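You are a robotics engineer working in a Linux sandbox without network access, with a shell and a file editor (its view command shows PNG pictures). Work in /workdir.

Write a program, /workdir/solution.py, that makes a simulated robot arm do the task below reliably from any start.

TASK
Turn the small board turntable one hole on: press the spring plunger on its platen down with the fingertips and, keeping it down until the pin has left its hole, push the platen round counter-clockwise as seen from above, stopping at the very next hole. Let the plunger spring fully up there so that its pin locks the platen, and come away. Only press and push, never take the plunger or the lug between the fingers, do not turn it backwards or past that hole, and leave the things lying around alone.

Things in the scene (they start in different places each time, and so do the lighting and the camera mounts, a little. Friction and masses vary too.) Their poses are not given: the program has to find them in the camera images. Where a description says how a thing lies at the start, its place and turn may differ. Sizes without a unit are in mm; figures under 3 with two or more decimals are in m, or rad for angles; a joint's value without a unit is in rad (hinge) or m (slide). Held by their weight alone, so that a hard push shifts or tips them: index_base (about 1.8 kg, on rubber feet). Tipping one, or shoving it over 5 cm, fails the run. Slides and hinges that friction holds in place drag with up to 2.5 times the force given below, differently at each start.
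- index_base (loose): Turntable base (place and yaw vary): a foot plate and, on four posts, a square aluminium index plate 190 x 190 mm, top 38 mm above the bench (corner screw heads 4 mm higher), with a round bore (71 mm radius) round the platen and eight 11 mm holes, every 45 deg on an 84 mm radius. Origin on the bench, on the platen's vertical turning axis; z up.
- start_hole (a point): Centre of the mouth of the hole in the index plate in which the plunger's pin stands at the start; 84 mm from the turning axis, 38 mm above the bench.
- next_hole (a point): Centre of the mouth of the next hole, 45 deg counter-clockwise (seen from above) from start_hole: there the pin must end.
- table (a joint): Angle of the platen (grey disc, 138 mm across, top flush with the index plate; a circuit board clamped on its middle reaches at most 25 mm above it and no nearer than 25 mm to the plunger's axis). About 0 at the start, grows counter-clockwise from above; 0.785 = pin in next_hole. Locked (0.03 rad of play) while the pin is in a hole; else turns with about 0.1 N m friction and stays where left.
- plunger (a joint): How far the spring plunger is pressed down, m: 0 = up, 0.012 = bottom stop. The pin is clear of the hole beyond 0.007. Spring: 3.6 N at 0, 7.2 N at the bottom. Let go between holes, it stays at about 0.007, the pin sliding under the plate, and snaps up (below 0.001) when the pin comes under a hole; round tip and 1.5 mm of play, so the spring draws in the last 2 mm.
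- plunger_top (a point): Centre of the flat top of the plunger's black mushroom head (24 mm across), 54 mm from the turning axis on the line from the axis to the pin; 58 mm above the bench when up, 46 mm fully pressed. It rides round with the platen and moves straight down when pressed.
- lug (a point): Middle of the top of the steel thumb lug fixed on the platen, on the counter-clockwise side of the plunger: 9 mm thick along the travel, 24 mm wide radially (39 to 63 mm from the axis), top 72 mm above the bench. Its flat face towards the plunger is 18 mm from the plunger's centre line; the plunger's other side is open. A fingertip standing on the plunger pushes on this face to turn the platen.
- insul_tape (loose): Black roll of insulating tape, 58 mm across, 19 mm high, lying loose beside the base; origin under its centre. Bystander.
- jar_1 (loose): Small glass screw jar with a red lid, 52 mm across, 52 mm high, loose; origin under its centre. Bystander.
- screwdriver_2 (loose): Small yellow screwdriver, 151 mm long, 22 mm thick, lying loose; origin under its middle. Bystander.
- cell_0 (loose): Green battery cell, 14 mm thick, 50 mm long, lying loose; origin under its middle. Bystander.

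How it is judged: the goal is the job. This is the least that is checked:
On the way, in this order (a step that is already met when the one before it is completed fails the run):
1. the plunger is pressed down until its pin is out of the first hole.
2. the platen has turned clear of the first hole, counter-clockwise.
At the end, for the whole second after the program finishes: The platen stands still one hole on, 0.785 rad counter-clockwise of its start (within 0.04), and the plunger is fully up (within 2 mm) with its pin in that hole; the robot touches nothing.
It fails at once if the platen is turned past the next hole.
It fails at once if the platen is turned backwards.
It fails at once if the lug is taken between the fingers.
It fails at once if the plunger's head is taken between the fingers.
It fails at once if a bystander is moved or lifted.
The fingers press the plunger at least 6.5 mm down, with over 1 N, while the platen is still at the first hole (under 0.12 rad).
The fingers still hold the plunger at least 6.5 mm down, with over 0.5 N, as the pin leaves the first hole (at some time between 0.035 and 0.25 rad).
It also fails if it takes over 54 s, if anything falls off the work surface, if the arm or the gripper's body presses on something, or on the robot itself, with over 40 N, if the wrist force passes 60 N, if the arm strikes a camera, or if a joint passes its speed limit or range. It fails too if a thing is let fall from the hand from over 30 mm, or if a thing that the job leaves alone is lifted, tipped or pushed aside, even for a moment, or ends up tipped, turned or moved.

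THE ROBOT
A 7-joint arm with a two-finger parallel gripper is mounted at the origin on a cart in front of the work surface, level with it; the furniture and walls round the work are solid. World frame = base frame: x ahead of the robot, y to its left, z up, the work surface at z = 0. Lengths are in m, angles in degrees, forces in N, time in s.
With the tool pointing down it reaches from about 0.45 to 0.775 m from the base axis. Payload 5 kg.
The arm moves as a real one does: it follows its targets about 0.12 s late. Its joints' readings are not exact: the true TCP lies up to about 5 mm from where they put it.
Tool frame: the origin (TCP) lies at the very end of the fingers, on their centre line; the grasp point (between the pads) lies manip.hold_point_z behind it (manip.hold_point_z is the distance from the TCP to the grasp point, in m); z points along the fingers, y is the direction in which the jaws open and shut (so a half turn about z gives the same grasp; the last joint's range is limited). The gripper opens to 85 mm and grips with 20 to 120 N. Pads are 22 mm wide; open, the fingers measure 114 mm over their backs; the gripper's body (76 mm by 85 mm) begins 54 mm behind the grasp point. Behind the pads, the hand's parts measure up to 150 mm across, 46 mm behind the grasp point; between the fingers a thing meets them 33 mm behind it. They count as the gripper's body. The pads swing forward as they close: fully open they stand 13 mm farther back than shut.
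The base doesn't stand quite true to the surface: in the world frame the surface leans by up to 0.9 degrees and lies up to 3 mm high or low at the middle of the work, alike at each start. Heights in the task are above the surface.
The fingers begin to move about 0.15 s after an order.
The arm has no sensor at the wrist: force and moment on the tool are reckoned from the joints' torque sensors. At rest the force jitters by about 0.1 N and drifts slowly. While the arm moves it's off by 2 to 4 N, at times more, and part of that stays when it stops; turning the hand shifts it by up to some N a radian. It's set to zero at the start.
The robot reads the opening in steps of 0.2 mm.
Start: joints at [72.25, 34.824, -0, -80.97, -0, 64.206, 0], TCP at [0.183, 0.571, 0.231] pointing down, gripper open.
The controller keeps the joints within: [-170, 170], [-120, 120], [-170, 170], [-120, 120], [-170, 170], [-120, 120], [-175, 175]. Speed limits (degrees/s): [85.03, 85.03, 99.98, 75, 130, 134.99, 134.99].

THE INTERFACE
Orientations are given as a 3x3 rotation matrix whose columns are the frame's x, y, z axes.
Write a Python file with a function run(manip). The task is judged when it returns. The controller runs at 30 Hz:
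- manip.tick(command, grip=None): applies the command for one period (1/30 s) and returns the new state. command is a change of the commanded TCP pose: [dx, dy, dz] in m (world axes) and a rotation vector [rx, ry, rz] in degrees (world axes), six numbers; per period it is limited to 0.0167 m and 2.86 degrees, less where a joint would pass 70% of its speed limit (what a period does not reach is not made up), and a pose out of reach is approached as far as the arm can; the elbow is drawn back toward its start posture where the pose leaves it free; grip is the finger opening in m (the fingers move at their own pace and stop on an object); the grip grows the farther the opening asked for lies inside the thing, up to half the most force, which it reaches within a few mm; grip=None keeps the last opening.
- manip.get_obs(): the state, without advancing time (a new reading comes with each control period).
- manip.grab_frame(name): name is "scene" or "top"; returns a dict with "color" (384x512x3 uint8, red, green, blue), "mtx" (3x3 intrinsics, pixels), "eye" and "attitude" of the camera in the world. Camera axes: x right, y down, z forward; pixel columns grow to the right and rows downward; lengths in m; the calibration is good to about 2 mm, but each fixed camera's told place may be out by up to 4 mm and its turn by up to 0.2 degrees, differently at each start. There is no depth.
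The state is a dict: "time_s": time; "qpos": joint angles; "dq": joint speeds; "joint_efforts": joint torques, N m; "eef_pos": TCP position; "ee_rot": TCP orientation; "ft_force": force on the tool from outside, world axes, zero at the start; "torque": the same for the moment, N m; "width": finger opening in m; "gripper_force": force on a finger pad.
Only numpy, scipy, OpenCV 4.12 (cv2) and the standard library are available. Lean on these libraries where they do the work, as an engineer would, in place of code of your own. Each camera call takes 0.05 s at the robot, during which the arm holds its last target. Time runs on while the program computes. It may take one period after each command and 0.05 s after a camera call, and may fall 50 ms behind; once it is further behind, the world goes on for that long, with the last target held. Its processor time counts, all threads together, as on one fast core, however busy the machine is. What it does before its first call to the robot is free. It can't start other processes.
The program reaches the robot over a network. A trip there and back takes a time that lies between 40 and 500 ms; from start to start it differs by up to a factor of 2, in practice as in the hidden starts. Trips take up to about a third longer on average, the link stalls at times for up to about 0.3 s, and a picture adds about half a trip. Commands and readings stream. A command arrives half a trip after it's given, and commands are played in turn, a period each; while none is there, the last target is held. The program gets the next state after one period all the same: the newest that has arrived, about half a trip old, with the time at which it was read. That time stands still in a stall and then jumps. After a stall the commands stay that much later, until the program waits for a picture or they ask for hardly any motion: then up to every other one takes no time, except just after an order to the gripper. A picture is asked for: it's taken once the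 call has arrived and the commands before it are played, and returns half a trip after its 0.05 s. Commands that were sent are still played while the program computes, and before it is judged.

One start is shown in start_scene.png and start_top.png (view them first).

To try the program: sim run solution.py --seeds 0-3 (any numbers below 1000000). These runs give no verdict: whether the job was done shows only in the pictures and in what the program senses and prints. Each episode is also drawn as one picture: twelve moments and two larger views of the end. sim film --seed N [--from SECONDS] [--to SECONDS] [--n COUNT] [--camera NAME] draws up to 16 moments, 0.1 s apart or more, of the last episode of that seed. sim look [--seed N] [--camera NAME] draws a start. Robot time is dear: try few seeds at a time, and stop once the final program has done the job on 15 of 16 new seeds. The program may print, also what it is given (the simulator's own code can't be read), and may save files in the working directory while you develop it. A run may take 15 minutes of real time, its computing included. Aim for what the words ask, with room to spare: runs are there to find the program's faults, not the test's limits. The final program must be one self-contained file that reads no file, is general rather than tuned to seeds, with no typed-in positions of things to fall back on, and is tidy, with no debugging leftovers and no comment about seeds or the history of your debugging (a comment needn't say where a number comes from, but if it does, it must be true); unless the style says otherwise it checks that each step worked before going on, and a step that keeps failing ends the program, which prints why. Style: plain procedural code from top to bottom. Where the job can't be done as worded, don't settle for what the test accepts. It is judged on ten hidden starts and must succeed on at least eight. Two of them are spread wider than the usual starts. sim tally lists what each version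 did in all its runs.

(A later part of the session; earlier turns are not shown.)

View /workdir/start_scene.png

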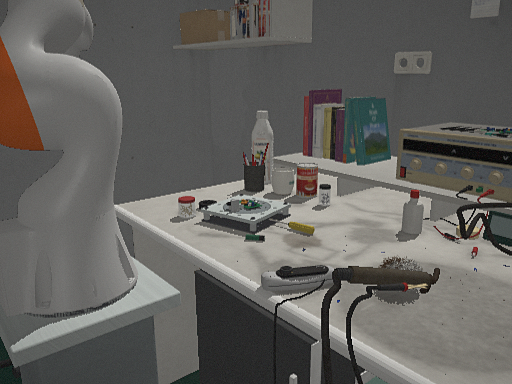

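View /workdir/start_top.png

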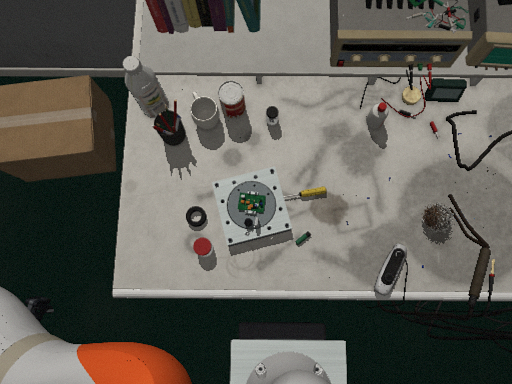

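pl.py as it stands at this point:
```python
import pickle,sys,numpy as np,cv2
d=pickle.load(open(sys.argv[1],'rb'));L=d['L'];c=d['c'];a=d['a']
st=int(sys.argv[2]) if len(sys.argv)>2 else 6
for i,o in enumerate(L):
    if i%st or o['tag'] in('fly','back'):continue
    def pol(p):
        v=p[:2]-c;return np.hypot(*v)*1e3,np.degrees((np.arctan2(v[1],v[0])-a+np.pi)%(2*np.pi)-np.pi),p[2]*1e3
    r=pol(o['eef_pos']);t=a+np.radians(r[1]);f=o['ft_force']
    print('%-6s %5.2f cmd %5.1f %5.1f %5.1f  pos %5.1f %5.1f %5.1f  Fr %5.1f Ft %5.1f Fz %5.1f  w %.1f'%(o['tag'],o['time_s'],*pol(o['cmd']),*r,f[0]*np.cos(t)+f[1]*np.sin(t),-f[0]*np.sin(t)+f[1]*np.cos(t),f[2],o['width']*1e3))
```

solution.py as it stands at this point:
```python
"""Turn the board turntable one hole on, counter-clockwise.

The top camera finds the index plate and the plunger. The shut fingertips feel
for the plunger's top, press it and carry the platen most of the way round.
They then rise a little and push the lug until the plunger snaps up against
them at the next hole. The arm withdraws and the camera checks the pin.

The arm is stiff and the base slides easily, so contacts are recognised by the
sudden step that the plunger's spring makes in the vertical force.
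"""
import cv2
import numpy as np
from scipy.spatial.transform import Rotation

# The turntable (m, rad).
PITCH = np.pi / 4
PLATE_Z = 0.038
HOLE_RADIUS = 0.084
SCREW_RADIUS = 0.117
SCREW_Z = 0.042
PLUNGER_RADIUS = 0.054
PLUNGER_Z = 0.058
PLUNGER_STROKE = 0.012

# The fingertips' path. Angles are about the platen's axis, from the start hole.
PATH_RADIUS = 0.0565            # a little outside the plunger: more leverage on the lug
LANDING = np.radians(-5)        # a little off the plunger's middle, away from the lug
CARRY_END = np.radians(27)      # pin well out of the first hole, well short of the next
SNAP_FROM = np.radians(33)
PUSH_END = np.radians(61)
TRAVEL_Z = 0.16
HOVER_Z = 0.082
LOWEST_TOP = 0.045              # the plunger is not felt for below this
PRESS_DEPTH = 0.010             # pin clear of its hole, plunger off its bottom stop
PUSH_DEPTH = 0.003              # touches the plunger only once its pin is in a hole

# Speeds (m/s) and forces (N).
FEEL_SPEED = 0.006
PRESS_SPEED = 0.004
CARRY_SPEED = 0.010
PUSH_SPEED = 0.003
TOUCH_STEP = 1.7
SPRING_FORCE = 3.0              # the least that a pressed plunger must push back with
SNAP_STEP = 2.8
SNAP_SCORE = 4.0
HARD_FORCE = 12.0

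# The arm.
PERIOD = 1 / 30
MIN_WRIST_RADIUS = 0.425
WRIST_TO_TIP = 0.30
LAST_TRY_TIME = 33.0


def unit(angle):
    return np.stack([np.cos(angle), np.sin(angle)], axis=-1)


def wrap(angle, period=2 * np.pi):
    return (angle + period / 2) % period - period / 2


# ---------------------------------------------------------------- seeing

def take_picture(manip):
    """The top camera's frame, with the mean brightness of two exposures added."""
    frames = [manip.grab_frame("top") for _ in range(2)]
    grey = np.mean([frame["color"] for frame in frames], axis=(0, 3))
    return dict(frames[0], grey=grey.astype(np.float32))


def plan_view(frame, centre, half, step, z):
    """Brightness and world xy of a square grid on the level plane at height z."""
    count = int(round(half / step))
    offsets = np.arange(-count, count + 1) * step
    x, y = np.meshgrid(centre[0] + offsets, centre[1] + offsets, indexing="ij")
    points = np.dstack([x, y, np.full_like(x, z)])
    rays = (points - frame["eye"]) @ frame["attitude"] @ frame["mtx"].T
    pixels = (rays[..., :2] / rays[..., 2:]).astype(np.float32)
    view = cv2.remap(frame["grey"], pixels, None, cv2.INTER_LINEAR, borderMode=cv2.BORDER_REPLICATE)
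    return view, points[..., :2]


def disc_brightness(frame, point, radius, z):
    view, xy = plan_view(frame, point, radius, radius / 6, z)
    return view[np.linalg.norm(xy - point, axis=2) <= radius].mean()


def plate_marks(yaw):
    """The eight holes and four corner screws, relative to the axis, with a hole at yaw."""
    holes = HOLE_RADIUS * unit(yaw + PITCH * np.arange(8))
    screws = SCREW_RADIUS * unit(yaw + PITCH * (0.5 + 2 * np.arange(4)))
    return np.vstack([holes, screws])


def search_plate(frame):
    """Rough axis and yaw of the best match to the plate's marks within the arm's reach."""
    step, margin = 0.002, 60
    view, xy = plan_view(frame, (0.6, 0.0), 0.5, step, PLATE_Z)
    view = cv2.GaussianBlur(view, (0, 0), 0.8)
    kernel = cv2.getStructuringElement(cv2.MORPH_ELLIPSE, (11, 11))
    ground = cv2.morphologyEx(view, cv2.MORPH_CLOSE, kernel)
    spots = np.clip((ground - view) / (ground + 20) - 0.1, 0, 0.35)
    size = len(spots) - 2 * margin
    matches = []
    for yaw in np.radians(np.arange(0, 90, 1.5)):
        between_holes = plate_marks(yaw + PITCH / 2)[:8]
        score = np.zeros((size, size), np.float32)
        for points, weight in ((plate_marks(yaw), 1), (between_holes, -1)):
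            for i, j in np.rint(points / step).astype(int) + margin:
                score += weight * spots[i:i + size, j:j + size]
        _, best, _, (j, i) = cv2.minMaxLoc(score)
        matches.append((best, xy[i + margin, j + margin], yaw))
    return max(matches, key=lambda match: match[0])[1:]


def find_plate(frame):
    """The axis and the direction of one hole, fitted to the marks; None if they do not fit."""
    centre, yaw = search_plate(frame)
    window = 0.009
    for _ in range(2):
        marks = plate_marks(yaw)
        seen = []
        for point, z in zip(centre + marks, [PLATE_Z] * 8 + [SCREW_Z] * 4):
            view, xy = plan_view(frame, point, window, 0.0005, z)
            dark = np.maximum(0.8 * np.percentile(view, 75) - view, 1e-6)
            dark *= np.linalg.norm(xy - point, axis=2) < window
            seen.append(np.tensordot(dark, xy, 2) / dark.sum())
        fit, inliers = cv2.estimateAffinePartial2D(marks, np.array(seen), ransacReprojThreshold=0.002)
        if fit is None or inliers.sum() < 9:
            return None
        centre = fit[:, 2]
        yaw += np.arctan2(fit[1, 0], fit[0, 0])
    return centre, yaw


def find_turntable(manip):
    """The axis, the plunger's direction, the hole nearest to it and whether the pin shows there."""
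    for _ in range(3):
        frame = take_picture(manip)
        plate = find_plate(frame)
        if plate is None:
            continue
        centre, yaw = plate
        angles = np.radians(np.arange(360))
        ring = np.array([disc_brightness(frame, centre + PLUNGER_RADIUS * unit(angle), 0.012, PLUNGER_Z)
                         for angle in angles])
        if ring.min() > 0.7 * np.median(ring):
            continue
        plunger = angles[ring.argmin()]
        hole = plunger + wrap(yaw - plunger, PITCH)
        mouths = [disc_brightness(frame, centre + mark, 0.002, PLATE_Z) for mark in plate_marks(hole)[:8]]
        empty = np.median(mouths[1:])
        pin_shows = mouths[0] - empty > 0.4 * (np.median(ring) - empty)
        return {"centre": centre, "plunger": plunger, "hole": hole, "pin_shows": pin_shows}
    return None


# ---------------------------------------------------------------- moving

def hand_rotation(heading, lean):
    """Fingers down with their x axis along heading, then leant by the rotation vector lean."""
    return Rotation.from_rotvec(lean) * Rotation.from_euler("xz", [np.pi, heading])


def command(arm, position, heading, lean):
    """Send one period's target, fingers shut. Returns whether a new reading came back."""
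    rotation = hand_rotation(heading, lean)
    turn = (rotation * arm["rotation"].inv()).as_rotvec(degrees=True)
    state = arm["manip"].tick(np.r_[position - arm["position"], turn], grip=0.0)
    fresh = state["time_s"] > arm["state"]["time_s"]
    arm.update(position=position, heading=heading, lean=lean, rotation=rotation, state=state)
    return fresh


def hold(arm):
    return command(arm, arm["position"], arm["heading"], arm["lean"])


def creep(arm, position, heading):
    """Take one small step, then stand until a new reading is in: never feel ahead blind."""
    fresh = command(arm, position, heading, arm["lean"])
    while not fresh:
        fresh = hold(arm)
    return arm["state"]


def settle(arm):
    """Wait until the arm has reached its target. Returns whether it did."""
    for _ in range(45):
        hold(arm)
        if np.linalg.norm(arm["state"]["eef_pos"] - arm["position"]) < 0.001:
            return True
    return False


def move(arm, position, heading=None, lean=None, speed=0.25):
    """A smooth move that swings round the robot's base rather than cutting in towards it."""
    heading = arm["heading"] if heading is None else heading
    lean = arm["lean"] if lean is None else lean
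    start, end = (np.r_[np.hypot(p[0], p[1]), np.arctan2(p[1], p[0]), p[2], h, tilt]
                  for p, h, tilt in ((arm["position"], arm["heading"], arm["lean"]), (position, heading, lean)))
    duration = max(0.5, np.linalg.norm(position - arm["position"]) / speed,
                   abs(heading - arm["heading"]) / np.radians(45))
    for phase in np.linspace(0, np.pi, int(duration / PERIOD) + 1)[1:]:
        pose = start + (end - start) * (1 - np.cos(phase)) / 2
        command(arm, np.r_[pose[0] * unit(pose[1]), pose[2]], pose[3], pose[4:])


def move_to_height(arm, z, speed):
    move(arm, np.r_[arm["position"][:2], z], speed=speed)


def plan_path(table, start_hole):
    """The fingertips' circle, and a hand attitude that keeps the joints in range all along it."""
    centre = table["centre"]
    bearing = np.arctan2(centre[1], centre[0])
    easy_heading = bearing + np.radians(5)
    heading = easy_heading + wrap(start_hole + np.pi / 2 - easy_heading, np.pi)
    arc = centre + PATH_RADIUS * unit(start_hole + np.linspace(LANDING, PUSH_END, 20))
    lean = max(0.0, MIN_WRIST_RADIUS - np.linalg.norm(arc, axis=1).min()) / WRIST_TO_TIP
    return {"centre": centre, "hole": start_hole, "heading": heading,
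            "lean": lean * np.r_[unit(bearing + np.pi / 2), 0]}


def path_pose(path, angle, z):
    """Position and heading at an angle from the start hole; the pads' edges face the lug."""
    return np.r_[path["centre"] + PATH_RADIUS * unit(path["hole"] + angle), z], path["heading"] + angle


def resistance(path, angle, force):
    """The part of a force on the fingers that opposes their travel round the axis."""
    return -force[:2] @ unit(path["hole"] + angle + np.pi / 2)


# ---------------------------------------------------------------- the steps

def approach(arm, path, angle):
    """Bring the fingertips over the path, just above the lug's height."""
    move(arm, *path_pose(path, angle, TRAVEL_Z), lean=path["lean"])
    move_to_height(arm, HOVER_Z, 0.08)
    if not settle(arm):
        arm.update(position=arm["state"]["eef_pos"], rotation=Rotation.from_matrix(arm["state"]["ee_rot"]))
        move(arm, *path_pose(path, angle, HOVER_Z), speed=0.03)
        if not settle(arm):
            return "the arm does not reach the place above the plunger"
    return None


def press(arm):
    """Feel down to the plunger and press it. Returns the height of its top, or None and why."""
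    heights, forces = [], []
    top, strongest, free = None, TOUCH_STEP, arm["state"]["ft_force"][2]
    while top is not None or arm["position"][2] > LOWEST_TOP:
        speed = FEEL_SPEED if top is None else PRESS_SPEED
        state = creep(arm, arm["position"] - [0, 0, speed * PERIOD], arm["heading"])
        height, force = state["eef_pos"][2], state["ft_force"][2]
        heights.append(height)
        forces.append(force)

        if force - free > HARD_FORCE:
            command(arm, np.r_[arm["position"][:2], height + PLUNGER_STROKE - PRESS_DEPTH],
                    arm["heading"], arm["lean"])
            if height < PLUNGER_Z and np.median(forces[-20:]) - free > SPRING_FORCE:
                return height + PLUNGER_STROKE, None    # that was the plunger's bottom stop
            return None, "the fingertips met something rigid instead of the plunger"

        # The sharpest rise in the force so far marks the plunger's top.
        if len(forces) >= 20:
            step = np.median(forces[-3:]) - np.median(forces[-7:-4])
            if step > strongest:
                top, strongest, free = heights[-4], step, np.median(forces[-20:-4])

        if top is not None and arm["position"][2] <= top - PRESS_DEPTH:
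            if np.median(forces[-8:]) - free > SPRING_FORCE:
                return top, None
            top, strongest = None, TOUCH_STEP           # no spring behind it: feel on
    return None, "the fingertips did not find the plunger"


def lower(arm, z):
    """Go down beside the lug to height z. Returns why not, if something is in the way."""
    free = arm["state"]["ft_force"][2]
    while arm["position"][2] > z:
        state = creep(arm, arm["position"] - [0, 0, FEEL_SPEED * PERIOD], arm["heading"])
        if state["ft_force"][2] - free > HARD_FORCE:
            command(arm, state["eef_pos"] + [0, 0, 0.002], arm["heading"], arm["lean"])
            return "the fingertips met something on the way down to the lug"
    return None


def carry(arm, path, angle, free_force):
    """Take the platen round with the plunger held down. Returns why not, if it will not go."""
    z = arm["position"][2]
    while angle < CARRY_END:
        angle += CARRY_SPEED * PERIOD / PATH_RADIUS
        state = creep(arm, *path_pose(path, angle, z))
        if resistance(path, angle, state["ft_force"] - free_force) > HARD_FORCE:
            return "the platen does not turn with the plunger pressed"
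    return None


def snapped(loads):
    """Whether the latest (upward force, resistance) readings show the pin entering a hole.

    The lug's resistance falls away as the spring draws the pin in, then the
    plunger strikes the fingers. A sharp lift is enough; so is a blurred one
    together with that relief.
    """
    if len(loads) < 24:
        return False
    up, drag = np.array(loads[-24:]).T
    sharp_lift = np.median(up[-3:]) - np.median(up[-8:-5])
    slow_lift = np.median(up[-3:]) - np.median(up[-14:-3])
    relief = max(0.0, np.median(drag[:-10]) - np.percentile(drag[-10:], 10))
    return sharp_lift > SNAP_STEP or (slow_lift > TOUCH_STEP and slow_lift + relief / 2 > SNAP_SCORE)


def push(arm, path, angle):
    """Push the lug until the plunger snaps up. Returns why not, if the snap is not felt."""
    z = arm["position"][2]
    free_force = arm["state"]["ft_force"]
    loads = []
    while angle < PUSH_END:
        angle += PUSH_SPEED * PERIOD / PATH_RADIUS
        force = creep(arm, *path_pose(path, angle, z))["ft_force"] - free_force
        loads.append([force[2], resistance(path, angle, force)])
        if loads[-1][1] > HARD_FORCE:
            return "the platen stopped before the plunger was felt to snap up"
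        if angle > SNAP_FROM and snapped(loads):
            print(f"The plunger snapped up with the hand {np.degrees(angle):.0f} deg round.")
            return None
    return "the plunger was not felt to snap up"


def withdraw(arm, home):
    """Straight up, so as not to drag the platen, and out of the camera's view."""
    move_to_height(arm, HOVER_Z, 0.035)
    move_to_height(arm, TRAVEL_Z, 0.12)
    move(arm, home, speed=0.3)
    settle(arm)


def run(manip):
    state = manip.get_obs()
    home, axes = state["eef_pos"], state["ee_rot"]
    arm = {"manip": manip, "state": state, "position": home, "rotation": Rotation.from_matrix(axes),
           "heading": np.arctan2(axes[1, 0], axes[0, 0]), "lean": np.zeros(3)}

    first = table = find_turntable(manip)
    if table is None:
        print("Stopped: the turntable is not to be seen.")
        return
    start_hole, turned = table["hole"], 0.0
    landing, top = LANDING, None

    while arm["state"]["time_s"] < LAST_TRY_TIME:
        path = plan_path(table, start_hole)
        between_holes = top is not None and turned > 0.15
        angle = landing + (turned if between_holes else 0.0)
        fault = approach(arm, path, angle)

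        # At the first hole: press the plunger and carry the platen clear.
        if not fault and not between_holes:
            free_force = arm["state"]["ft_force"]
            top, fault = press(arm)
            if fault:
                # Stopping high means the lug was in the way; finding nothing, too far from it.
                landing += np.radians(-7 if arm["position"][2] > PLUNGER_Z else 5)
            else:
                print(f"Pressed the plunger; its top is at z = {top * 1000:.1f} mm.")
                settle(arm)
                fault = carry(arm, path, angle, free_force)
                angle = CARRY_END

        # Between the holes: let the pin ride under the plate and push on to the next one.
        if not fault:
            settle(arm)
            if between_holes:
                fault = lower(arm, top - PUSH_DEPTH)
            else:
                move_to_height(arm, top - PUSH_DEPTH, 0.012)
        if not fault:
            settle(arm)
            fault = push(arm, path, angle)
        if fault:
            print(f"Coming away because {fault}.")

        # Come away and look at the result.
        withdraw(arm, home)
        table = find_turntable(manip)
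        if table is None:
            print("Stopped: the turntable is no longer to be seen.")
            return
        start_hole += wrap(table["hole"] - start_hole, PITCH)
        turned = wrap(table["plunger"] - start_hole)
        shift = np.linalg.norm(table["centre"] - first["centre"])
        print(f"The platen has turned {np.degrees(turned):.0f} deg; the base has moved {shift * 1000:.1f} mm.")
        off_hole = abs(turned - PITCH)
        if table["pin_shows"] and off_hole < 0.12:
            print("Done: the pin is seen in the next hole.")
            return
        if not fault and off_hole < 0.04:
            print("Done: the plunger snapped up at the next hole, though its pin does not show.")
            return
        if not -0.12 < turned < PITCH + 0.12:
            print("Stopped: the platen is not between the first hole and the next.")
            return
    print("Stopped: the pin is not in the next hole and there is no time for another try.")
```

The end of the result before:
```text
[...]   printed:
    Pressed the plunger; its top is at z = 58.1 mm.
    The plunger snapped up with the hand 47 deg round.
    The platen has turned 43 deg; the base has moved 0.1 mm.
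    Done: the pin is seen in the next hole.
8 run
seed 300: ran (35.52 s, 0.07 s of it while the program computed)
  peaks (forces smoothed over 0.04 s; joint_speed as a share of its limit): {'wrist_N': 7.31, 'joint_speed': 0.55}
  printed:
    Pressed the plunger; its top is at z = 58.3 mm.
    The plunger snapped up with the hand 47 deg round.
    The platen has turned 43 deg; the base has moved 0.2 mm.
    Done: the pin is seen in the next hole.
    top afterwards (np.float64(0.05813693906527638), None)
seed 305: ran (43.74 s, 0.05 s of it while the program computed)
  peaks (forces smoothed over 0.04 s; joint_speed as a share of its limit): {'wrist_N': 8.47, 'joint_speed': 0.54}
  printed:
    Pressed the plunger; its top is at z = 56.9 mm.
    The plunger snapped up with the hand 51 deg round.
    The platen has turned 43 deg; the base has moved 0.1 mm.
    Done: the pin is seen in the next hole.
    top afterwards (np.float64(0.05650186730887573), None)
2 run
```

```bash
cd /workdir; cat solution.py wrap.py > dev.py; sim run dev.py --seeds 313 | tee o.txt; f=$(grep -o 'log/f.*pkl' o.txt); python3 pl.py $f 2 | awk '$1=="press" && $2<14'
```

```text
seed 313: ran (44.95 s, 0.2 s of it while the program computed)
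  peaks (forces smoothed over 0.04 s; joint_speed as a share of its limit): {'wrist_N': 8.6, 'joint_speed': 0.57}
  printed:
    Coming away because the fingertips did not find the plunger.
    The platen has turned 1 deg; the base has moved 0.0 mm.
    Pressed the plunger; its top is at z = 57.6 mm.
    The plunger snapped up with the hand 53 deg round.
    The platen has turned 44 deg; the base has moved 0.1 mm.
    Done: the pin is seen in the next hole.
    log/f56947.pkl
seed 313 drawn, picture: /workdir/pics/film_55_313.png
1 run
press   4.05 cmd  56.5  -5.0  81.8  pos  56.6  -5.0  82.3  Fr  -0.2 Ft   1.5 Fz  -0.4  w 0.0
press   4.11 cmd  56.5  -5.0  81.4  pos  56.5  -4.9  82.1  Fr   0.1 Ft   1.7 Fz   0.0  w 0.0
press   4.17 cmd  56.5  -5.0  81.0  pos  56.5  -5.0  82.0  Fr   0.3 Ft   1.9 Fz  -0.0  w 0.0
press   4.23 cmd  56.5  -5.0  80.6  pos  56.5  -5.0  81.8  Fr  -0.2 Ft   1.2 Fz   0.1  w 0.0
press   4.31 cmd  56.5  -5.0  80.2  pos  56.5  -5.0  81.4  Fr  -0.1 Ft   1.0 Fz   0.5  w 0.0
press   4.37 cmd  56.5  -5.0  79.8  pos  56.5  -5.0  81.0  Fr  -0.5 Ft   0.6 Fz   0.3  w 0.0
press   4.43 cmd  56.5  -5.0  79.4  pos  56.5  -5.0  80.6  Fr  -0.4 Ft   0.6 Fz   0.1  w 0.0
press   4.51 cmd  56.5  -5.0  79.0  pos  56.5  -5.0  80.2  Fr  -0.1 Ft   0.6 Fz   0.1  w 0.0
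press   4.52 cmd  56.5  -5.0  78.6  pos  56.5  -5.0  80.1  Fr  -0.2 Ft   0.9 Fz   0.5  w 0.0
press   4.52 cmd  56.5  -5.0  78.6  pos  56.5  -5.0  80.1  Fr  -0.2 Ft   0.9 Fz   0.5  w 0.0
press   4.71 cmd  56.5  -5.0  78.6  pos  56.5  -4.9  79.1  Fr   0.7 Ft   1.2 Fz   0.7  w 0.0
press   4.78 cmd  56.5  -5.0  78.2  pos  56.6  -5.0  79.0  Fr   0.9 Ft   1.3 Fz   0.9  w 0.0
press   4.84 cmd  56.5  -5.0  77.8  pos  56.5  -5.0  78.9  Fr   0.8 Ft   0.9 Fz   1.1  w 0.0
press   4.92 cmd  56.5  -5.0  77.4  pos  56.5  -5.0  78.7  Fr   0.9 Ft   1.0 Fz   0.6  w 0.0
press   4.97 cmd  56.5  -5.0  77.0  pos  56.5  -5.0  78.6  Fr   0.9 Ft   1.1 Fz   0.7  w 0.0
press   5.03 cmd  56.5  -5.0  76.6  pos  56.5  -5.0  78.6  Fr   0.5 Ft   1.1 Fz   0.7  w 0.0
press   5.12 cmd  56.5  -5.0  76.2  pos  56.5  -5.0  78.2  Fr   0.6 Ft   1.2 Fz   0.1  w 0.0
press   5.17 cmd  56.5  -5.0  75.8  pos  56.5  -5.0  77.9  Fr  -0.2 Ft   1.1 Fz  -0.1  w 0.0
press   5.25 cmd  56.5  -5.0  75.4  pos  56.5  -5.0  77.4  Fr   0.0 Ft   0.9 Fz  -0.3  w 0.0
press   5.31 cmd  56.5  -5.0  75.0  pos  56.5  -5.0  77.1  Fr  -0.5 Ft   0.8 Fz  -0.5  w 0.0
press   5.38 cmd  56.5  -5.0  74.6  pos  56.6  -5.0  76.7  Fr  -0.3 Ft   1.0 Fz  -0.7  w 0.0
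press   5.44 cmd  56.5  -5.0  74.2  pos  56.5  -5.0  76.2  Fr  -0.5 Ft   1.1 Fz  -0.5  w 0.0
press   5.51 cmd  56.5  -5.0  73.8  pos  56.5  -5.0  75.9  Fr  -0.5 Ft   1.6 Fz  -0.5  w 0.0
press   5.58 cmd  56.5  -5.0  73.4  pos  56.5  -5.0  75.5  Fr  -1.0 Ft   1.6 Fz  -0.5  w 0.0
press   5.63 cmd  56.5  -5.0  73.0  pos  56.5  -5.0  75.1  Fr  -1.2 Ft   1.1 Fz  -0.4  w 0.0
press   5.71 cmd  56.5  -5.0  72.6  pos  56.5  -5.0  74.7  Fr  -1.3 Ft   1.0 Fz  -0.3  w 0.0
press   5.78 cmd  56.5  -5.0  72.2  pos  56.5  -5.0  74.3  Fr  -1.4 Ft   1.0 Fz  -0.4  w 0.0
press   5.84 cmd  56.5  -5.0  71.8  pos  56.5  -5.0  73.9  Fr  -1.9 Ft   0.9 Fz  -0.4  w 0.0
press   5.91 cmd  56.5  -5.0  71.4  pos  56.5  -5.0  73.4  Fr  -2.5 Ft   0.4 Fz  -0.3  w 0.0
press   5.97 cmd  56.5  -5.0  71.0  pos  56.5  -5.0  73.1  Fr  -2.5 Ft   0.4 Fz  -0.1  w 0.0
press   6.05 cmd  56.5  -5.0  70.6  pos  56.5  -5.0  72.6  Fr  -2.0 Ft   0.3 Fz  -0.4  w 0.0
press   6.12 cmd  56.5  -5.0  70.2  pos  56.5  -5.0  72.2  Fr  -2.3 Ft  -0.3 Fz  -0.2  w 0.0
press   6.17 cmd  56.5  -5.0  69.8  pos  56.5  -5.0  71.9  Fr  -2.1 Ft  -0.5 Fz   0.6  w 0.0
press   6.24 cmd  56.5  -5.0  69.4  pos  56.5  -5.0  71.5  Fr  -2.3 Ft  -0.4 Fz   0.4  w 0.0
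press   6.31 cmd  56.5  -5.0  69.0  pos  56.5  -5.0  71.1  Fr  -1.9 Ft  -0.3 Fz   0.2  w 0.0
press   6.36 cmd  56.5  -5.0  68.6  pos  56.5  -5.0  70.8  Fr  -1.9 Ft   0.1 Fz   0.3  w 0.0
press   6.44 cmd  56.5  -5.0  68.2  pos  56.5  -5.0  70.3  Fr  -1.7 Ft   0.4 Fz   0.7  w 0.0
press   6.50 cmd  56.5  -5.0  67.8  pos  56.6  -5.0  69.9  Fr  -1.5 Ft  -0.2 Fz   0.6  w 0.0
press   6.57 cmd  56.5  -5.0  67.4  pos  56.5  -5.0  69.5  Fr  -1.8 Ft   0.1 Fz   1.3  w 0.0
press   6.64 cmd  56.5  -5.0  67.0  pos  56.5  -5.0  69.1  Fr  -1.5 Ft  -0.2 Fz   0.9  w 0.0
press   6.71 cmd  56.5  -5.0  66.6  pos  56.5  -5.0  68.7  Fr  -1.6 Ft   0.1 Fz   0.6  w 0.0
press   6.78 cmd  56.5  -5.0  66.2  pos  56.5  -5.0  68.3  Fr  -1.1 Ft   0.3 Fz   1.2  w 0.0
press   6.84 cmd  56.5  -5.0  65.8  pos  56.5  -5.0  67.8  Fr  -0.8 Ft   0.1 Fz   1.2  w 0.0
press   6.89 cmd  56.5  -5.0  65.4  pos  56.5  -5.0  67.6  Fr  -0.8 Ft   0.1 Fz   0.9  w 0.0
press   6.89 cmd  56.5  -5.0  65.2  pos  56.5  -5.0  67.6  Fr  -0.8 Ft   0.1 Fz   0.9  w 0.0
press   6.89 cmd  56.5  -5.0  65.2  pos  56.5  -5.0  67.6  Fr  -0.8 Ft   0.1 Fz   0.9  w 0.0
press   7.12 cmd  56.5  -5.0  65.2  pos  56.5  -5.0  66.2  Fr  -0.6 Ft   0.3 Fz   0.7  w 0.0
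press   7.17 cmd  56.5  -5.0  64.8  pos  56.6  -5.0  65.9  Fr  -0.5 Ft   0.4 Fz   0.6  w 0.0
press   7.25 cmd  56.5  -5.0  64.4  pos  56.5  -5.0  65.6  Fr  -0.9 Ft   0.9 Fz   0.7  w 0.0
press   7.27 cmd  56.5  -5.0  64.0  pos  56.5  -5.0  65.5  Fr  -0.8 Ft   0.9 Fz   0.7  w 0.0
press   7.38 cmd  56.5  -5.0  64.0  pos  56.5  -5.0  65.3  Fr  -0.6 Ft   0.8 Fz   0.9  w 0.0
press   7.45 cmd  56.5  -5.0  63.6  pos  56.5  -5.0  65.2  Fr  -0.9 Ft   1.1 Fz   1.1  w 0.0
press   7.50 cmd  56.5  -5.0  63.2  pos  56.5  -5.0  65.1  Fr  -1.0 Ft   1.3 Fz   0.6  w 0.0
press   7.58 cmd  56.5  -5.0  62.8  pos  56.5  -5.0  64.7  Fr  -0.7 Ft   1.8 Fz   0.7  w 0.0
press   7.64 cmd  56.5  -5.0  62.4  pos  56.6  -5.0  64.3  Fr  -0.5 Ft   2.0 Fz   0.6  w 0.0
press   7.71 cmd  56.5  -5.0  62.0  pos  56.6  -5.0  64.1  Fr  -0.9 Ft   2.0 Fz   1.1  w 0.0
press   7.78 cmd  56.5  -5.0  61.6  pos  56.5  -5.0  63.8  Fr  -0.6 Ft   2.2 Fz   1.4  w 0.0
press   7.84 cmd  56.5  -5.0  61.2  pos  56.5  -5.0  63.5  Fr  -0.1 Ft   1.8 Fz   1.6  w 0.0
press   7.92 cmd  56.5  -5.0  60.8  pos  56.5  -5.0  63.1  Fr  -0.6 Ft   2.0 Fz   0.8  w 0.0
press   7.98 cmd  56.5  -5.0  60.4  pos  56.5  -5.0  62.7  Fr  -0.2 Ft   1.8 Fz   0.7  w 0.0
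press   8.05 cmd  56.5  -5.0  60.0  pos  56.5  -5.0  62.3  Fr  -0.6 Ft   1.4 Fz   1.1  w 0.0
press   8.11 cmd  56.5  -5.0  59.6  pos  56.5  -5.0  61.9  Fr  -1.0 Ft   1.0 Fz   0.5  w 0.0
press   8.18 cmd  56.5  -5.0  59.2  pos  56.5  -5.0  61.5  Fr  -0.6 Ft   0.7 Fz   0.5  w 0.0
press   8.23 cmd  56.5  -5.0  58.8  pos  56.6  -5.0  61.1  Fr  -0.3 Ft   0.7 Fz   0.9  w 0.0
press   8.31 cmd  56.5  -5.0  58.4  pos  56.5  -5.0  60.7  Fr  -0.5 Ft   1.3 Fz   0.4  w 0.0
press   8.37 cmd  56.5  -5.0  58.0  pos  56.6  -5.0  60.3  Fr  -0.7 Ft   1.1 Fz   0.4  w 0.0
press   8.44 cmd  56.5  -5.0  57.6  pos  56.6  -5.0  59.9  Fr  -0.6 Ft   0.6 Fz   0.9  w 0.0
press   8.51 cmd  56.5  -5.0  57.2  pos  56.5  -5.0  59.5  Fr  -0.5 Ft   0.4 Fz   1.1  w 0.0
press   8.57 cmd  56.5  -5.0  56.8  pos  56.5  -5.0  59.1  Fr  -0.4 Ft  -0.5 Fz   1.9  w 0.0
press   8.64 cmd  56.5  -5.0  56.4  pos  56.5  -5.0  58.7  Fr  -0.9 Ft  -0.2 Fz   1.8  w 0.0
press   8.71 cmd  56.5  -5.0  56.0  pos  56.6  -5.0  58.3  Fr  -0.9 Ft   0.7 Fz   1.8  w 0.0
press   8.78 cmd  56.5  -5.0  55.6  pos  56.5  -5.0  57.9  Fr  -1.2 Ft   0.5 Fz   1.3  w 0.0
press   8.83 cmd  56.5  -5.0  55.2  pos  56.6  -5.0  57.6  Fr  -0.8 Ft  -0.1 Fz   1.6  w 0.0
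press   8.91 cmd  56.5  -5.0  54.8  pos  56.5  -5.0  57.2  Fr  -0.1 Ft   0.3 Fz   4.5  w 0.0
press   8.97 cmd  56.5  -5.0  54.5  pos  56.5  -5.0  56.8  Fr   0.6 Ft   1.0 Fz   4.4  w 0.0
press   9.04 cmd  56.5  -5.0  54.3  pos  56.5  -5.0  56.4  Fr   1.0 Ft   1.7 Fz   4.4  w 0.0
press   9.11 cmd  56.5  -5.0  54.0  pos  56.5  -5.0  56.0  Fr   0.5 Ft   1.8 Fz   4.0  w 0.0
press   9.18 cmd  56.5  -5.0  53.7  pos  56.5  -5.0  55.6  Fr   0.6 Ft   2.1 Fz   3.8  w 0.0
press   9.24 cmd  56.5  -5.0  53.5  pos  56.5  -5.0  55.2  Fr   1.1 Ft   2.2 Fz   3.6  w 0.0
press   9.31 cmd  56.5  -5.0  53.2  pos  56.5  -5.0  54.9  Fr   1.0 Ft   2.2 Fz   3.8  w 0.0
press   9.38 cmd  56.5  -5.0  52.9  pos  56.6  -5.0  54.5  Fr   1.2 Ft   2.3 Fz   4.1  w 0.0
press   9.45 cmd  56.5  -5.0  52.7  pos  56.5  -5.0  54.3  Fr   1.2 Ft   2.3 Fz   3.7  w 0.0
press   9.51 cmd  56.5  -5.0  52.4  pos  56.5  -5.0  54.0  Fr   0.9 Ft   1.6 Fz   3.4  w 0.0
press   9.58 cmd  56.5  -5.0  52.1  pos  56.5  -5.0  53.7  Fr   1.2 Ft   1.6 Fz   3.4  w 0.0
press   9.65 cmd  56.5  -5.0  51.9  pos  56.5  -5.0  53.5  Fr   1.0 Ft   1.4 Fz   3.1  w 0.0
press   9.70 cmd  56.5  -5.0  51.6  pos  56.6  -5.0  53.2  Fr   1.3 Ft   1.7 Fz   3.3  w 0.0
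press   9.77 cmd  56.5  -5.0  51.3  pos  56.5  -5.0  53.0  Fr   0.9 Ft   1.1 Fz   4.0  w 0.0
press   9.82 cmd  56.5  -5.0  51.1  pos  56.6  -5.0  52.7  Fr   1.3 Ft   1.1 Fz   4.0  w 0.0
press   9.89 cmd  56.5  -5.0  50.8  pos  56.5  -5.1  52.5  Fr   1.3 Ft   1.0 Fz   4.3  w 0.0
press   9.98 cmd  56.5  -5.0  50.5  pos  56.5  -5.0  52.1  Fr   1.1 Ft   1.0 Fz   4.5  w 0.0
press  10.04 cmd  56.5  -5.0  50.3  pos  56.5  -5.0  51.9  Fr   1.4 Ft   0.7 Fz   4.4  w 0.0
press  10.12 cmd  56.5  -5.0  50.0  pos  56.5  -5.0  51.6  Fr   1.3 Ft   0.8 Fz   4.1  w 0.0
press  10.18 cmd  56.5  -5.0  49.7  pos  56.5  -5.0  51.4  Fr   0.9 Ft   0.7 Fz   3.8  w 0.0
press  10.24 cmd  56.5  -5.0  49.5  pos  56.6  -5.0  51.1  Fr   0.6 Ft   1.0 Fz   4.3  w 0.0
press  10.32 cmd  56.5  -5.0  49.2  pos  56.5  -5.0  50.8  Fr   0.7 Ft   0.8 Fz   4.0  w 0.0
press  10.37 cmd  56.5  -5.0  48.9  pos  56.6  -5.0  50.6  Fr   0.7 Ft   0.7 Fz   4.2  w 0.0
press  10.44 cmd  56.5  -5.0  48.7  pos  56.6  -5.0  50.3  Fr   0.7 Ft   0.8 Fz   3.9  w 0.0
press  10.51 cmd  56.5  -5.0  48.4  pos  56.5  -5.0  50.0  Fr   0.4 Ft   0.7 Fz   3.8  w 0.0
press  10.57 cmd  56.5  -5.0  48.1  pos  56.5  -5.0  49.8  Fr   0.3 Ft   0.5 Fz   3.8  w 0.0
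press  10.64 cmd  56.5  -5.0  47.9  pos  56.5  -5.0  49.5  Fr   0.8 Ft   0.6 Fz   3.8  w 0.0
press  10.72 cmd  56.5  -5.0  47.6  pos  56.5  -5.0  49.2  Fr   0.7 Ft  -0.1 Fz   3.6  w 0.0
press  10.77 cmd  56.5  -5.0  47.3  pos  56.5  -5.0  49.0  Fr   0.9 Ft  -0.2 Fz   3.4  w 0.0
press  10.84 cmd  56.5  -5.0  46.9  pos  56.5  -5.0  48.7  Fr   1.8 Ft   0.4 Fz   3.7  w 0.0
press  10.91 cmd  56.5  -5.0  46.5  pos  56.5  -5.0  48.5  Fr   1.9 Ft   0.4 Fz   3.8  w 0.0
press  10.97 cmd  56.5  -5.0  46.1  pos  56.6  -5.1  48.2  Fr   2.1 Ft   0.6 Fz   3.5  w 0.0
press  11.04 cmd  56.5  -5.0  45.7  pos  56.5  -5.0  47.9  Fr   1.5 Ft   0.4 Fz   3.4  w 0.0
press  11.12 cmd  56.5  -5.0  45.3  pos  56.5  -5.0  47.6  Fr   1.1 Ft   0.8 Fz   4.3  w 0.0
press  11.18 cmd  56.5  -5.0  44.9  pos  56.5  -5.0  47.3  Fr   0.9 Ft   0.7 Fz   5.0  w 0.0
```

```bash
cd /workdir; python3 - <<'E'
s=open('solution.py').read()
def rep(a,b):
    global s
    assert s.count(a)==1,a
    s=s.replace(a,b)
rep("TOUCH_STEP = 1.7\nSPRING_FORCE = 3.0              # the least that a pressed plunger must push back with\n",
    "TOUCH_STEP = 1.7                # a step this large may be the plunger,\nSURE_STEP = 2.4                 # one this large is;\nSPRING_FORCE = 3.0              # a fainter one must be followed by this much spring force\n")
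rep("LOWEST_TOP = 0.045              # the plunger is not felt for below this\n","LOWEST_TOP = 0.045              # the plunger's top is felt for between these heights\nHIGHEST_TOP = 0.070\n")
rep("if len(forces) >= 20:","if len(forces) >= 20 and height < HIGHEST_TOP:")
rep("            if np.median(forces[-8:]) - free > SPRING_FORCE:\n                return top","            if strongest > SURE_STEP or np.median(forces[-8:]) - free > SPRING_FORCE:\n                return top")
open('solution.py','w').write(s)
E
sim run solution.py --seeds 313 | grep -v drawn; sim run solution.py --seeds 400-407 | grep -v drawn
```

```text
seed 313: ran (30.94 s, 0.1 s of it while the program computed)
  peaks (forces smoothed over 0.04 s; joint_speed as a share of its limit): {'wrist_N': 8.9, 'joint_speed': 0.57}
  printed:
    Pressed the plunger; its top is at z = 57.2 mm.
    The plunger snapped up with the hand 53 deg round.
    The platen has turned 44 deg; the base has moved 0.1 mm.
    Done: the pin is seen in the next hole.
1 run
seed 400: ran (26.32 s, 0.12 s of it while the program computed)
  peaks (forces smoothed over 0.04 s; joint_speed as a share of its limit): {'wrist_N': 7.08, 'joint_speed': 0.56}
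  printed:
    Pressed the plunger; its top is at z = 58.1 mm.
    The plunger snapped up with the hand 45 deg round.
    The platen has turned 45 deg; the base has moved 0.1 mm.
    Done: the pin is seen in the next hole.
seed 401: ran (27.97 s, 0.13 s of it while the program computed)
  peaks (forces smoothed over 0.04 s; joint_speed as a share of its limit): {'wrist_N': 6.92, 'joint_speed': 0.57}
  printed:
    Pressed the plunger; its top is at z = 58.4 mm.
    The plunger snapped up with the hand 49 deg round.
    The platen has turned 45 deg; the base has moved 0.1 mm.
    Done: the pin is seen in the next hole.
seed 402: ran (29.77 s, 0.13 s of it while the program computed)
  peaks (forces smoothed over 0.04 s; joint_speed as a share of its limit): {'wrist_N': 6.37, 'joint_speed': 0.55}
  printed:
    Pressed the plunger; its top is at z = 57.5 mm.
    The plunger snapped up with the hand 50 deg round.
    The platen has turned 46 deg; the base has moved 0.2 mm.
    Done: the pin is seen in the next hole.
seed 403: ran (26.87 s, 0.07 s of it while the program computed)
  peaks (forces smoothed over 0.04 s; joint_speed as a share of its limit): {'wrist_N': 8.34, 'joint_speed': 0.57}
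  printed:
    Pressed the plunger; its top is at z = 58.2 mm.
    The plunger snapped up with the hand 45 deg round.
    The platen has turned 44 deg; the base has moved 0.3 mm.
    Done: the pin is seen in the next hole.
seed 404: ran (29.33 s, 0.06 s of it while the program computed)
  peaks (forces smoothed over 0.04 s; joint_speed as a share of its limit): {'wrist_N': 7.3, 'joint_speed': 0.6}
  printed:
    Pressed the plunger; its top is at z = 57.9 mm.
    The plunger snapped up with the hand 50 deg round.
    The platen has turned 43 deg; the base has moved 0.1 mm.
    Done: the pin is seen in the next hole.
seed 405: ran (28.22 s, 0.07 s of it while the program computed)
  peaks (forces smoothed over 0.04 s; joint_speed as a share of its limit): {'wrist_N': 8.56, 'joint_speed': 0.55}
  printed:
    Pressed the plunger; its top is at z = 56.9 mm.
    The plunger snapped up with the hand 43 deg round.
    The platen has turned 44 deg; the base has moved 0.3 mm.
    Done: the pin is seen in the next hole.
seed 406: ran (30.65 s, 0.11 s of it while the program computed)
  peaks (forces smoothed over 0.04 s; joint_speed as a share of its limit): {'wrist_N': 7.38, 'joint_speed': 0.55}
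  printed:
    Pressed the plunger; its top is at z = 56.4 mm.
    The plunger snapped up with the hand 49 deg round.
    The platen has turned 44 deg; the base has moved 0.0 mm.
    Done: the pin is seen in the next hole.
seed 407: ran (28.36 s, 0.12 s of it while the program computed)
  peaks (forces smoothed over 0.04 s; joint_speed as a share of its limit): {'wrist_N': 6.93, 'joint_speed': 0.57}
  printed:
    Pressed the plunger; its top is at z = 57.9 mm.
    The plunger snapped up with the hand 46 deg round.
    The platen has turned 45 deg; the base has moved 0.0 mm.
    Done: the pin is seen in the next hole.
8 run
```

```bash
cd /workdir; sim run solution.py --seeds 408-415 | tee o.txt | grep -v drawn; cp $(grep drawn o.txt | tail -1 | sed 's/.*picture: //') last.png; sim tally; sed -n '1,60p;245,420p' solution.py
```

View /workdir/last.png

```text
seed 408: ran (28.48 s, 0.12 s of it while the program computed)
  peaks (forces smoothed over 0.04 s; joint_speed as a share of its limit): {'wrist_N': 8.07, 'joint_speed': 0.54}
  printed:
    Pressed the plunger; its top is at z = 56.2 mm.
    The plunger snapped up with the hand 44 deg round.
    The platen has turned 44 deg; the base has moved 1.5 mm.
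    Done: the pin is seen in the next hole.
seed 409: ran (30.21 s, 0.12 s of it while the program computed)
  peaks (forces smoothed over 0.04 s; joint_speed as a share of its limit): {'wrist_N': 7.7, 'joint_speed': 0.55}
  printed:
    Pressed the plunger; its top is at z = 57.2 mm.
    The plunger snapped up with the hand 50 deg round.
    The platen has turned 44 deg; the base has moved 0.1 mm.
    Done: the pin is seen in the next hole.
seed 410: ran (27.83 s, 0.12 s of it while the program computed)
  peaks (forces smoothed over 0.04 s; joint_speed as a share of its limit): {'wrist_N': 8.8, 'joint_speed': 0.54}
  printed:
    Pressed the plunger; its top is at z = 59.0 mm.
    The plunger snapped up with the hand 54 deg round.
    The platen has turned 44 deg; the base has moved 0.1 mm.
    Done: the pin is seen in the next hole.
seed 411: ran (29.31 s, 0.07 s of it while the program computed)
  peaks (forces smoothed over 0.04 s; joint_speed as a share of its limit): {'wrist_N': 8.56, 'joint_speed': 0.57}
  printed:
    Pressed the plunger; its top is at z = 58.0 mm.
    The plunger snapped up with the hand 51 deg round.
    The platen has turned 46 deg; the base has moved 0.1 mm.
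    Done: the pin is seen in the next hole.
seed 412: ran (31.36 s, 0.11 s of it while the program computed)
  peaks (forces smoothed over 0.04 s; joint_speed as a share of its limit): {'wrist_N': 8.46, 'joint_speed': 0.55}
  printed:
    Pressed the plunger; its top is at z = 56.8 mm.
    The plunger snapped up with the hand 51 deg round.
    The platen has turned 43 deg; the base has moved 0.1 mm.
    Done: the pin is seen in the next hole.
seed 413: ran (29.99 s, 0.12 s of it while the program computed)
  peaks (forces smoothed over 0.04 s; joint_speed as a share of its limit): {'wrist_N': 9.04, 'joint_speed': 0.57}
  printed:
    Pressed the plunger; its top is at z = 57.8 mm.
    The plunger snapped up with the hand 52 deg round.
    The platen has turned 44 deg; the base has moved 0.0 mm.
    Done: the pin is seen in the next hole.
seed 414: ran (29.6 s, 0.07 s of it while the program computed)
  peaks (forces smoothed over 0.04 s; joint_speed as a share of its limit): {'wrist_N': 6.77, 'joint_speed': 0.56}
  printed:
    Pressed the plunger; its top is at z = 56.7 mm.
    The plunger snapped up with the hand 46 deg round.
    The platen has turned 43 deg; the base has moved 0.1 mm.
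    Done: the pin is seen in the next hole.
seed 415: ran (26.53 s, 0.07 s of it while the program computed)
  peaks (forces smoothed over 0.04 s; joint_speed as a share of its limit): {'wrist_N': 7.43, 'joint_speed': 0.56}
  printed:
    Pressed the plunger; its top is at z = 58.0 mm.
    The plunger snapped up with the hand 47 deg round.
    The platen has turned 44 deg; the base has moved 0.1 mm.
    Done: the pin is seen in the next hole.
8 run
versions 1-3: 13 runs
version 4, dev.py: 3 runs, on seeds 1-3; peak wrist force 8 N, highest fall 0 mm, largest shift of a thing to be left alone 0 mm
version 5, devA.py: 1 runs, on seeds 5; peak wrist force 7 N, highest fall 0 mm, largest shift of a thing to be left alone 0 mm
version 6, devB.py: 2 runs, on seeds 5,9; peak wrist force 8 N, highest fall 0 mm, largest shift of a thing to be left alone 0 mm
version 7, devC.py: 1 runs, on seeds 6; peak wrist force 43 N, highest fall 0 mm, largest shift of a thing to be left alone 0 mm
version 8, solution.py: 6 runs, on seeds 100-105; peak wrist force 9 N, highest fall 0 mm, largest shift of a thing to be left alone 0 mm
version 9, dev.py: 1 runs, on seeds 100; peak wrist force 9 N, highest fall 0 mm, largest shift of a thing to be left alone 0 mm
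version 10, solution.py: 8 runs, on seeds 200-207; peak wrist force 11 N, highest fall 0 mm, largest shift of a thing to be left alone 0 mm
version 11, dev.py: 1 runs, on seeds 207; peak wrist force 8 N, highest fall 0 mm, largest shift of a thing to be left alone 0 mm
version 12, solution.py: 16 runs, on seeds 300-315; peak wrist force 9 N, highest fall 0 mm, largest shift of a thing to be left alone 0 mm
version 13, devD.py: 2 runs, on seeds 300,305; peak wrist force 8 N, highest fall 0 mm, largest shift of a thing to be left alone 0 mm
version 14, dev.py: 1 runs, on seeds 313; peak wrist force 9 N, highest fall 0 mm, largest shift of a thing to be left alone 0 mm
version 15, solution.py as it stands: 17 runs, on seeds 313,400-415; peak wrist force 9 N, highest fall 0 mm, largest shift of a thing to be left alone 0 mm
"""Turn the board turntable one hole on, counter-clockwise.

The top camera finds the index plate and the plunger. The shut fingertips feel
for the plunger's top, press it and carry the platen most of the way round.
They then rise a little and push the lug until the plunger snaps up against
them at the next hole. The arm withdraws and the camera checks the pin.

The arm is stiff and the base slides easily, so contacts are recognised by the
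sudden step that the plunger's spring makes in the vertical force.
"""
import cv2
import numpy as np
from scipy.spatial.transform import Rotation

# The turntable (m, rad).
PITCH = np.pi / 4
PLATE_Z = 0.038
HOLE_RADIUS = 0.084
SCREW_RADIUS = 0.117
SCREW_Z = 0.042
PLUNGER_RADIUS = 0.054
PLUNGER_Z = 0.058
PLUNGER_STROKE = 0.012

# The fingertips' path. Angles are about the platen's axis, from the start hole.
PATH_RADIUS = 0.0565            # a little outside the plunger: more leverage on the lug
LANDING = np.radians(-5)        # a little off the plunger's middle, away from the lug
CARRY_END = np.radians(27)      # pin well out of the first hole, well short of the next
SNAP_FROM = np.radians(33)
PUSH_END = np.radians(61)
TRAVEL_Z = 0.16
HOVER_Z = 0.082
LOWEST_TOP = 0.045              # the plunger's top is felt for between these heights
HIGHEST_TOP = 0.070
PRESS_DEPTH = 0.010             # pin clear of its hole, plunger off its bottom stop
PUSH_DEPTH = 0.003              # touches the plunger only once its pin is in a hole

# Speeds (m/s) and forces (N).
FEEL_SPEED = 0.006
PRESS_SPEED = 0.004
CARRY_SPEED = 0.010
PUSH_SPEED = 0.003
TOUCH_STEP = 1.7                # a step this large may be the plunger,
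SURE_STEP = 2.4                 # one this large is;
SPRING_FORCE = 3.0              # a fainter one must be followed by this much spring force
SNAP_STEP = 2.8
SNAP_SCORE = 4.0
HARD_FORCE = 12.0

# The arm.
PERIOD = 1 / 30
MIN_WRIST_RADIUS = 0.425
WRIST_TO_TIP = 0.30
LAST_TRY_TIME = 33.0


def unit(angle):
    return np.stack([np.cos(angle), np.sin(angle)], axis=-1)


        arm.update(position=arm["state"]["eef_pos"], rotation=Rotation.from_matrix(arm["state"]["ee_rot"]))
        move(arm, *path_pose(path, angle, HOVER_Z), speed=0.03)
        if not settle(arm):
            return "the arm does not reach the place above the plunger"
    return None


def press(arm):
    """Feel down to the plunger and press it. Returns the height of its top, or None and why."""
    heights, forces = [], []
    top, strongest, free = None, TOUCH_STEP, arm["state"]["ft_force"][2]
    while top is not None or arm["position"][2] > LOWEST_TOP:
        speed = FEEL_SPEED if top is None else PRESS_SPEED
        state = creep(arm, arm["position"] - [0, 0, speed * PERIOD], arm["heading"])
        height, force = state["eef_pos"][2], state["ft_force"][2]
        heights.append(height)
        forces.append(force)

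        if force - free > HARD_FORCE:
            command(arm, np.r_[arm["position"][:2], height + PLUNGER_STROKE - PRESS_DEPTH],
                    arm["heading"], arm["lean"])
            if height < PLUNGER_Z and np.median(forces[-20:]) - free > SPRING_FORCE:
                return height + PLUNGER_STROKE, None    # that was the plunger's bottom stop
            return None, "the fingertips met something rigid instead of the plunger"

        # The sharpest rise in the force so far marks the plunger's top.
        if len(forces) >= 20 and height < HIGHEST_TOP:
            step = np.median(forces[-3:]) - np.median(forces[-7:-4])
            if step > strongest:
                top, strongest, free = heights[-4], step, np.median(forces[-20:-4])

        if top is not None and arm["position"][2] <= top - PRESS_DEPTH:
            if strongest > SURE_STEP or np.median(forces[-8:]) - free > SPRING_FORCE:
                return top, None
            top, strongest = None, TOUCH_STEP           # no spring behind it: feel on
    return None, "the fingertips did not find the plunger"


def lower(arm, z):
    """Go down beside the lug to height z. Returns why not, if something is in the way."""
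    free = arm["state"]["ft_force"][2]
    while arm["position"][2] > z:
        state = creep(arm, arm["position"] - [0, 0, FEEL_SPEED * PERIOD], arm["heading"])
        if state["ft_force"][2] - free > HARD_FORCE:
            command(arm, state["eef_pos"] + [0, 0, 0.002], arm["heading"], arm["lean"])
            return "the fingertips met something on the way down to the lug"
    return None


def carry(arm, path, angle, free_force):
    """Take the platen round with the plunger held down. Returns why not, if it will not go."""
    z = arm["position"][2]
    while angle < CARRY_END:
        angle += CARRY_SPEED * PERIOD / PATH_RADIUS
        state = creep(arm, *path_pose(path, angle, z))
        if resistance(path, angle, state["ft_force"] - free_force) > HARD_FORCE:
            return "the platen does not turn with the plunger pressed"
    return None


def snapped(loads):
    """Whether the latest (upward force, resistance) readings show the pin entering a hole.

    The lug's resistance falls away as the spring draws the pin in, then the
    plunger strikes the fingers. A sharp lift is enough; so is a blurred one
    together with that relief.
    """
    if len(loads) < 24:
        return False
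    up, drag = np.array(loads[-24:]).T
    sharp_lift = np.median(up[-3:]) - np.median(up[-8:-5])
    slow_lift = np.median(up[-3:]) - np.median(up[-14:-3])
    relief = max(0.0, np.median(drag[:-10]) - np.percentile(drag[-10:], 10))
    return sharp_lift > SNAP_STEP or (slow_lift > TOUCH_STEP and slow_lift + relief / 2 > SNAP_SCORE)


def push(arm, path, angle):
    """Push the lug until the plunger snaps up. Returns why not, if the snap is not felt."""
    z = arm["position"][2]
    free_force = arm["state"]["ft_force"]
    loads = []
    while angle < PUSH_END:
        angle += PUSH_SPEED * PERIOD / PATH_RADIUS
        force = creep(arm, *path_pose(path, angle, z))["ft_force"] - free_force
        loads.append([force[2], resistance(path, angle, force)])
        if loads[-1][1] > HARD_FORCE:
            return "the platen stopped before the plunger was felt to snap up"
        if angle > SNAP_FROM and snapped(loads):
            print(f"The plunger snapped up with the hand {np.degrees(angle):.0f} deg round.")
            return None
    return "the plunger was not felt to snap up"


def withdraw(arm, home):
    """Straight up, so as not to drag the platen, and out of the camera's view."""
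    move_to_height(arm, HOVER_Z, 0.035)
    move_to_height(arm, TRAVEL_Z, 0.12)
    move(arm, home, speed=0.3)
    settle(arm)


def run(manip):
    state = manip.get_obs()
    home, axes = state["eef_pos"], state["ee_rot"]
    arm = {"manip": manip, "state": state, "position": home, "rotation": Rotation.from_matrix(axes),
           "heading": np.arctan2(axes[1, 0], axes[0, 0]), "lean": np.zeros(3)}

    first = table = find_turntable(manip)
    if table is None:
        print("Stopped: the turntable is not to be seen.")
        return
    start_hole, turned = table["hole"], 0.0
    landing, top = LANDING, None

    while arm["state"]["time_s"] < LAST_TRY_TIME:
        path = plan_path(table, start_hole)
        between_holes = top is not None and turned > 0.15
        angle = landing + (turned if between_holes else 0.0)
        fault = approach(arm, path, angle)

        # At the first hole: press the plunger and carry the platen clear.
        if not fault and not between_holes:
            free_force = arm["state"]["ft_force"]
            top, fault = press(arm)
            if fault:
                # Stopping high means the lug was in the way; finding nothing, too far from it.
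                landing += np.radians(-7 if arm["position"][2] > PLUNGER_Z else 5)
            else:
                print(f"Pressed the plunger; its top is at z = {top * 1000:.1f} mm.")
                settle(arm)
                fault = carry(arm, path, angle, free_force)
                angle = CARRY_END

        # Between the holes: let the pin ride under the plate and push on to the next one.
        if not fault:
            settle(arm)
            if between_holes:
                fault = lower(arm, top - PUSH_DEPTH)
            else:
                move_to_height(arm, top - PUSH_DEPTH, 0.012)
        if not fault:
            settle(arm)
            fault = push(arm, path, angle)
        if fault:
            print(f"Coming away because {fault}.")

        # Come away and look at the result.
        withdraw(arm, home)
        table = find_turntable(manip)
        if table is None:
            print("Stopped: the turntable is no longer to be seen.")
            return
        start_hole += wrap(table["hole"] - start_hole, PITCH)
        turned = wrap(table["plunger"] - start_hole)
        shift = np.linalg.norm(table["centre"] - first["centre"])
        print(f"The platen has turned {np.degrees(turned):.0f} deg; the base has moved {shift * 1000:.1f} mm.")
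        off_hole = abs(turned - PITCH)
        if table["pin_shows"] and off_hole < 0.12:
            print("Done: the pin is seen in the next hole.")
            return
        if not fault and off_hole < 0.04:
            print("Done: the plunger snapped up at the next hole, though its pin does not show.")
            return
        if not -0.12 < turned < PITCH + 0.12:
            print("Stopped: the platen is not between the first hole and the next.")
            return
    print("Stopped: the pin is not in the next hole and there is no time for another try.")
```

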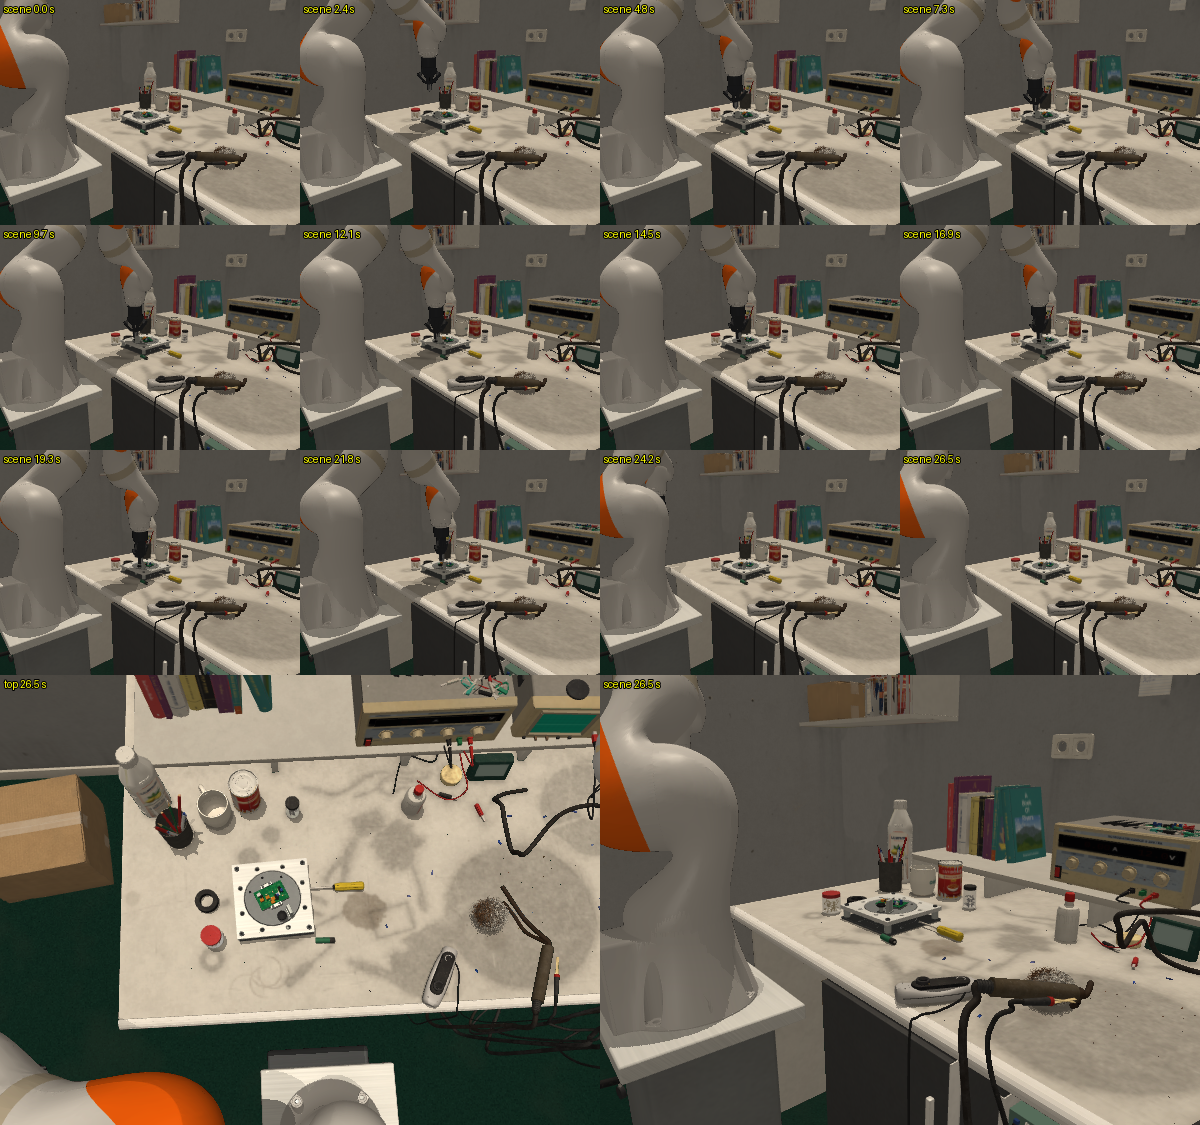

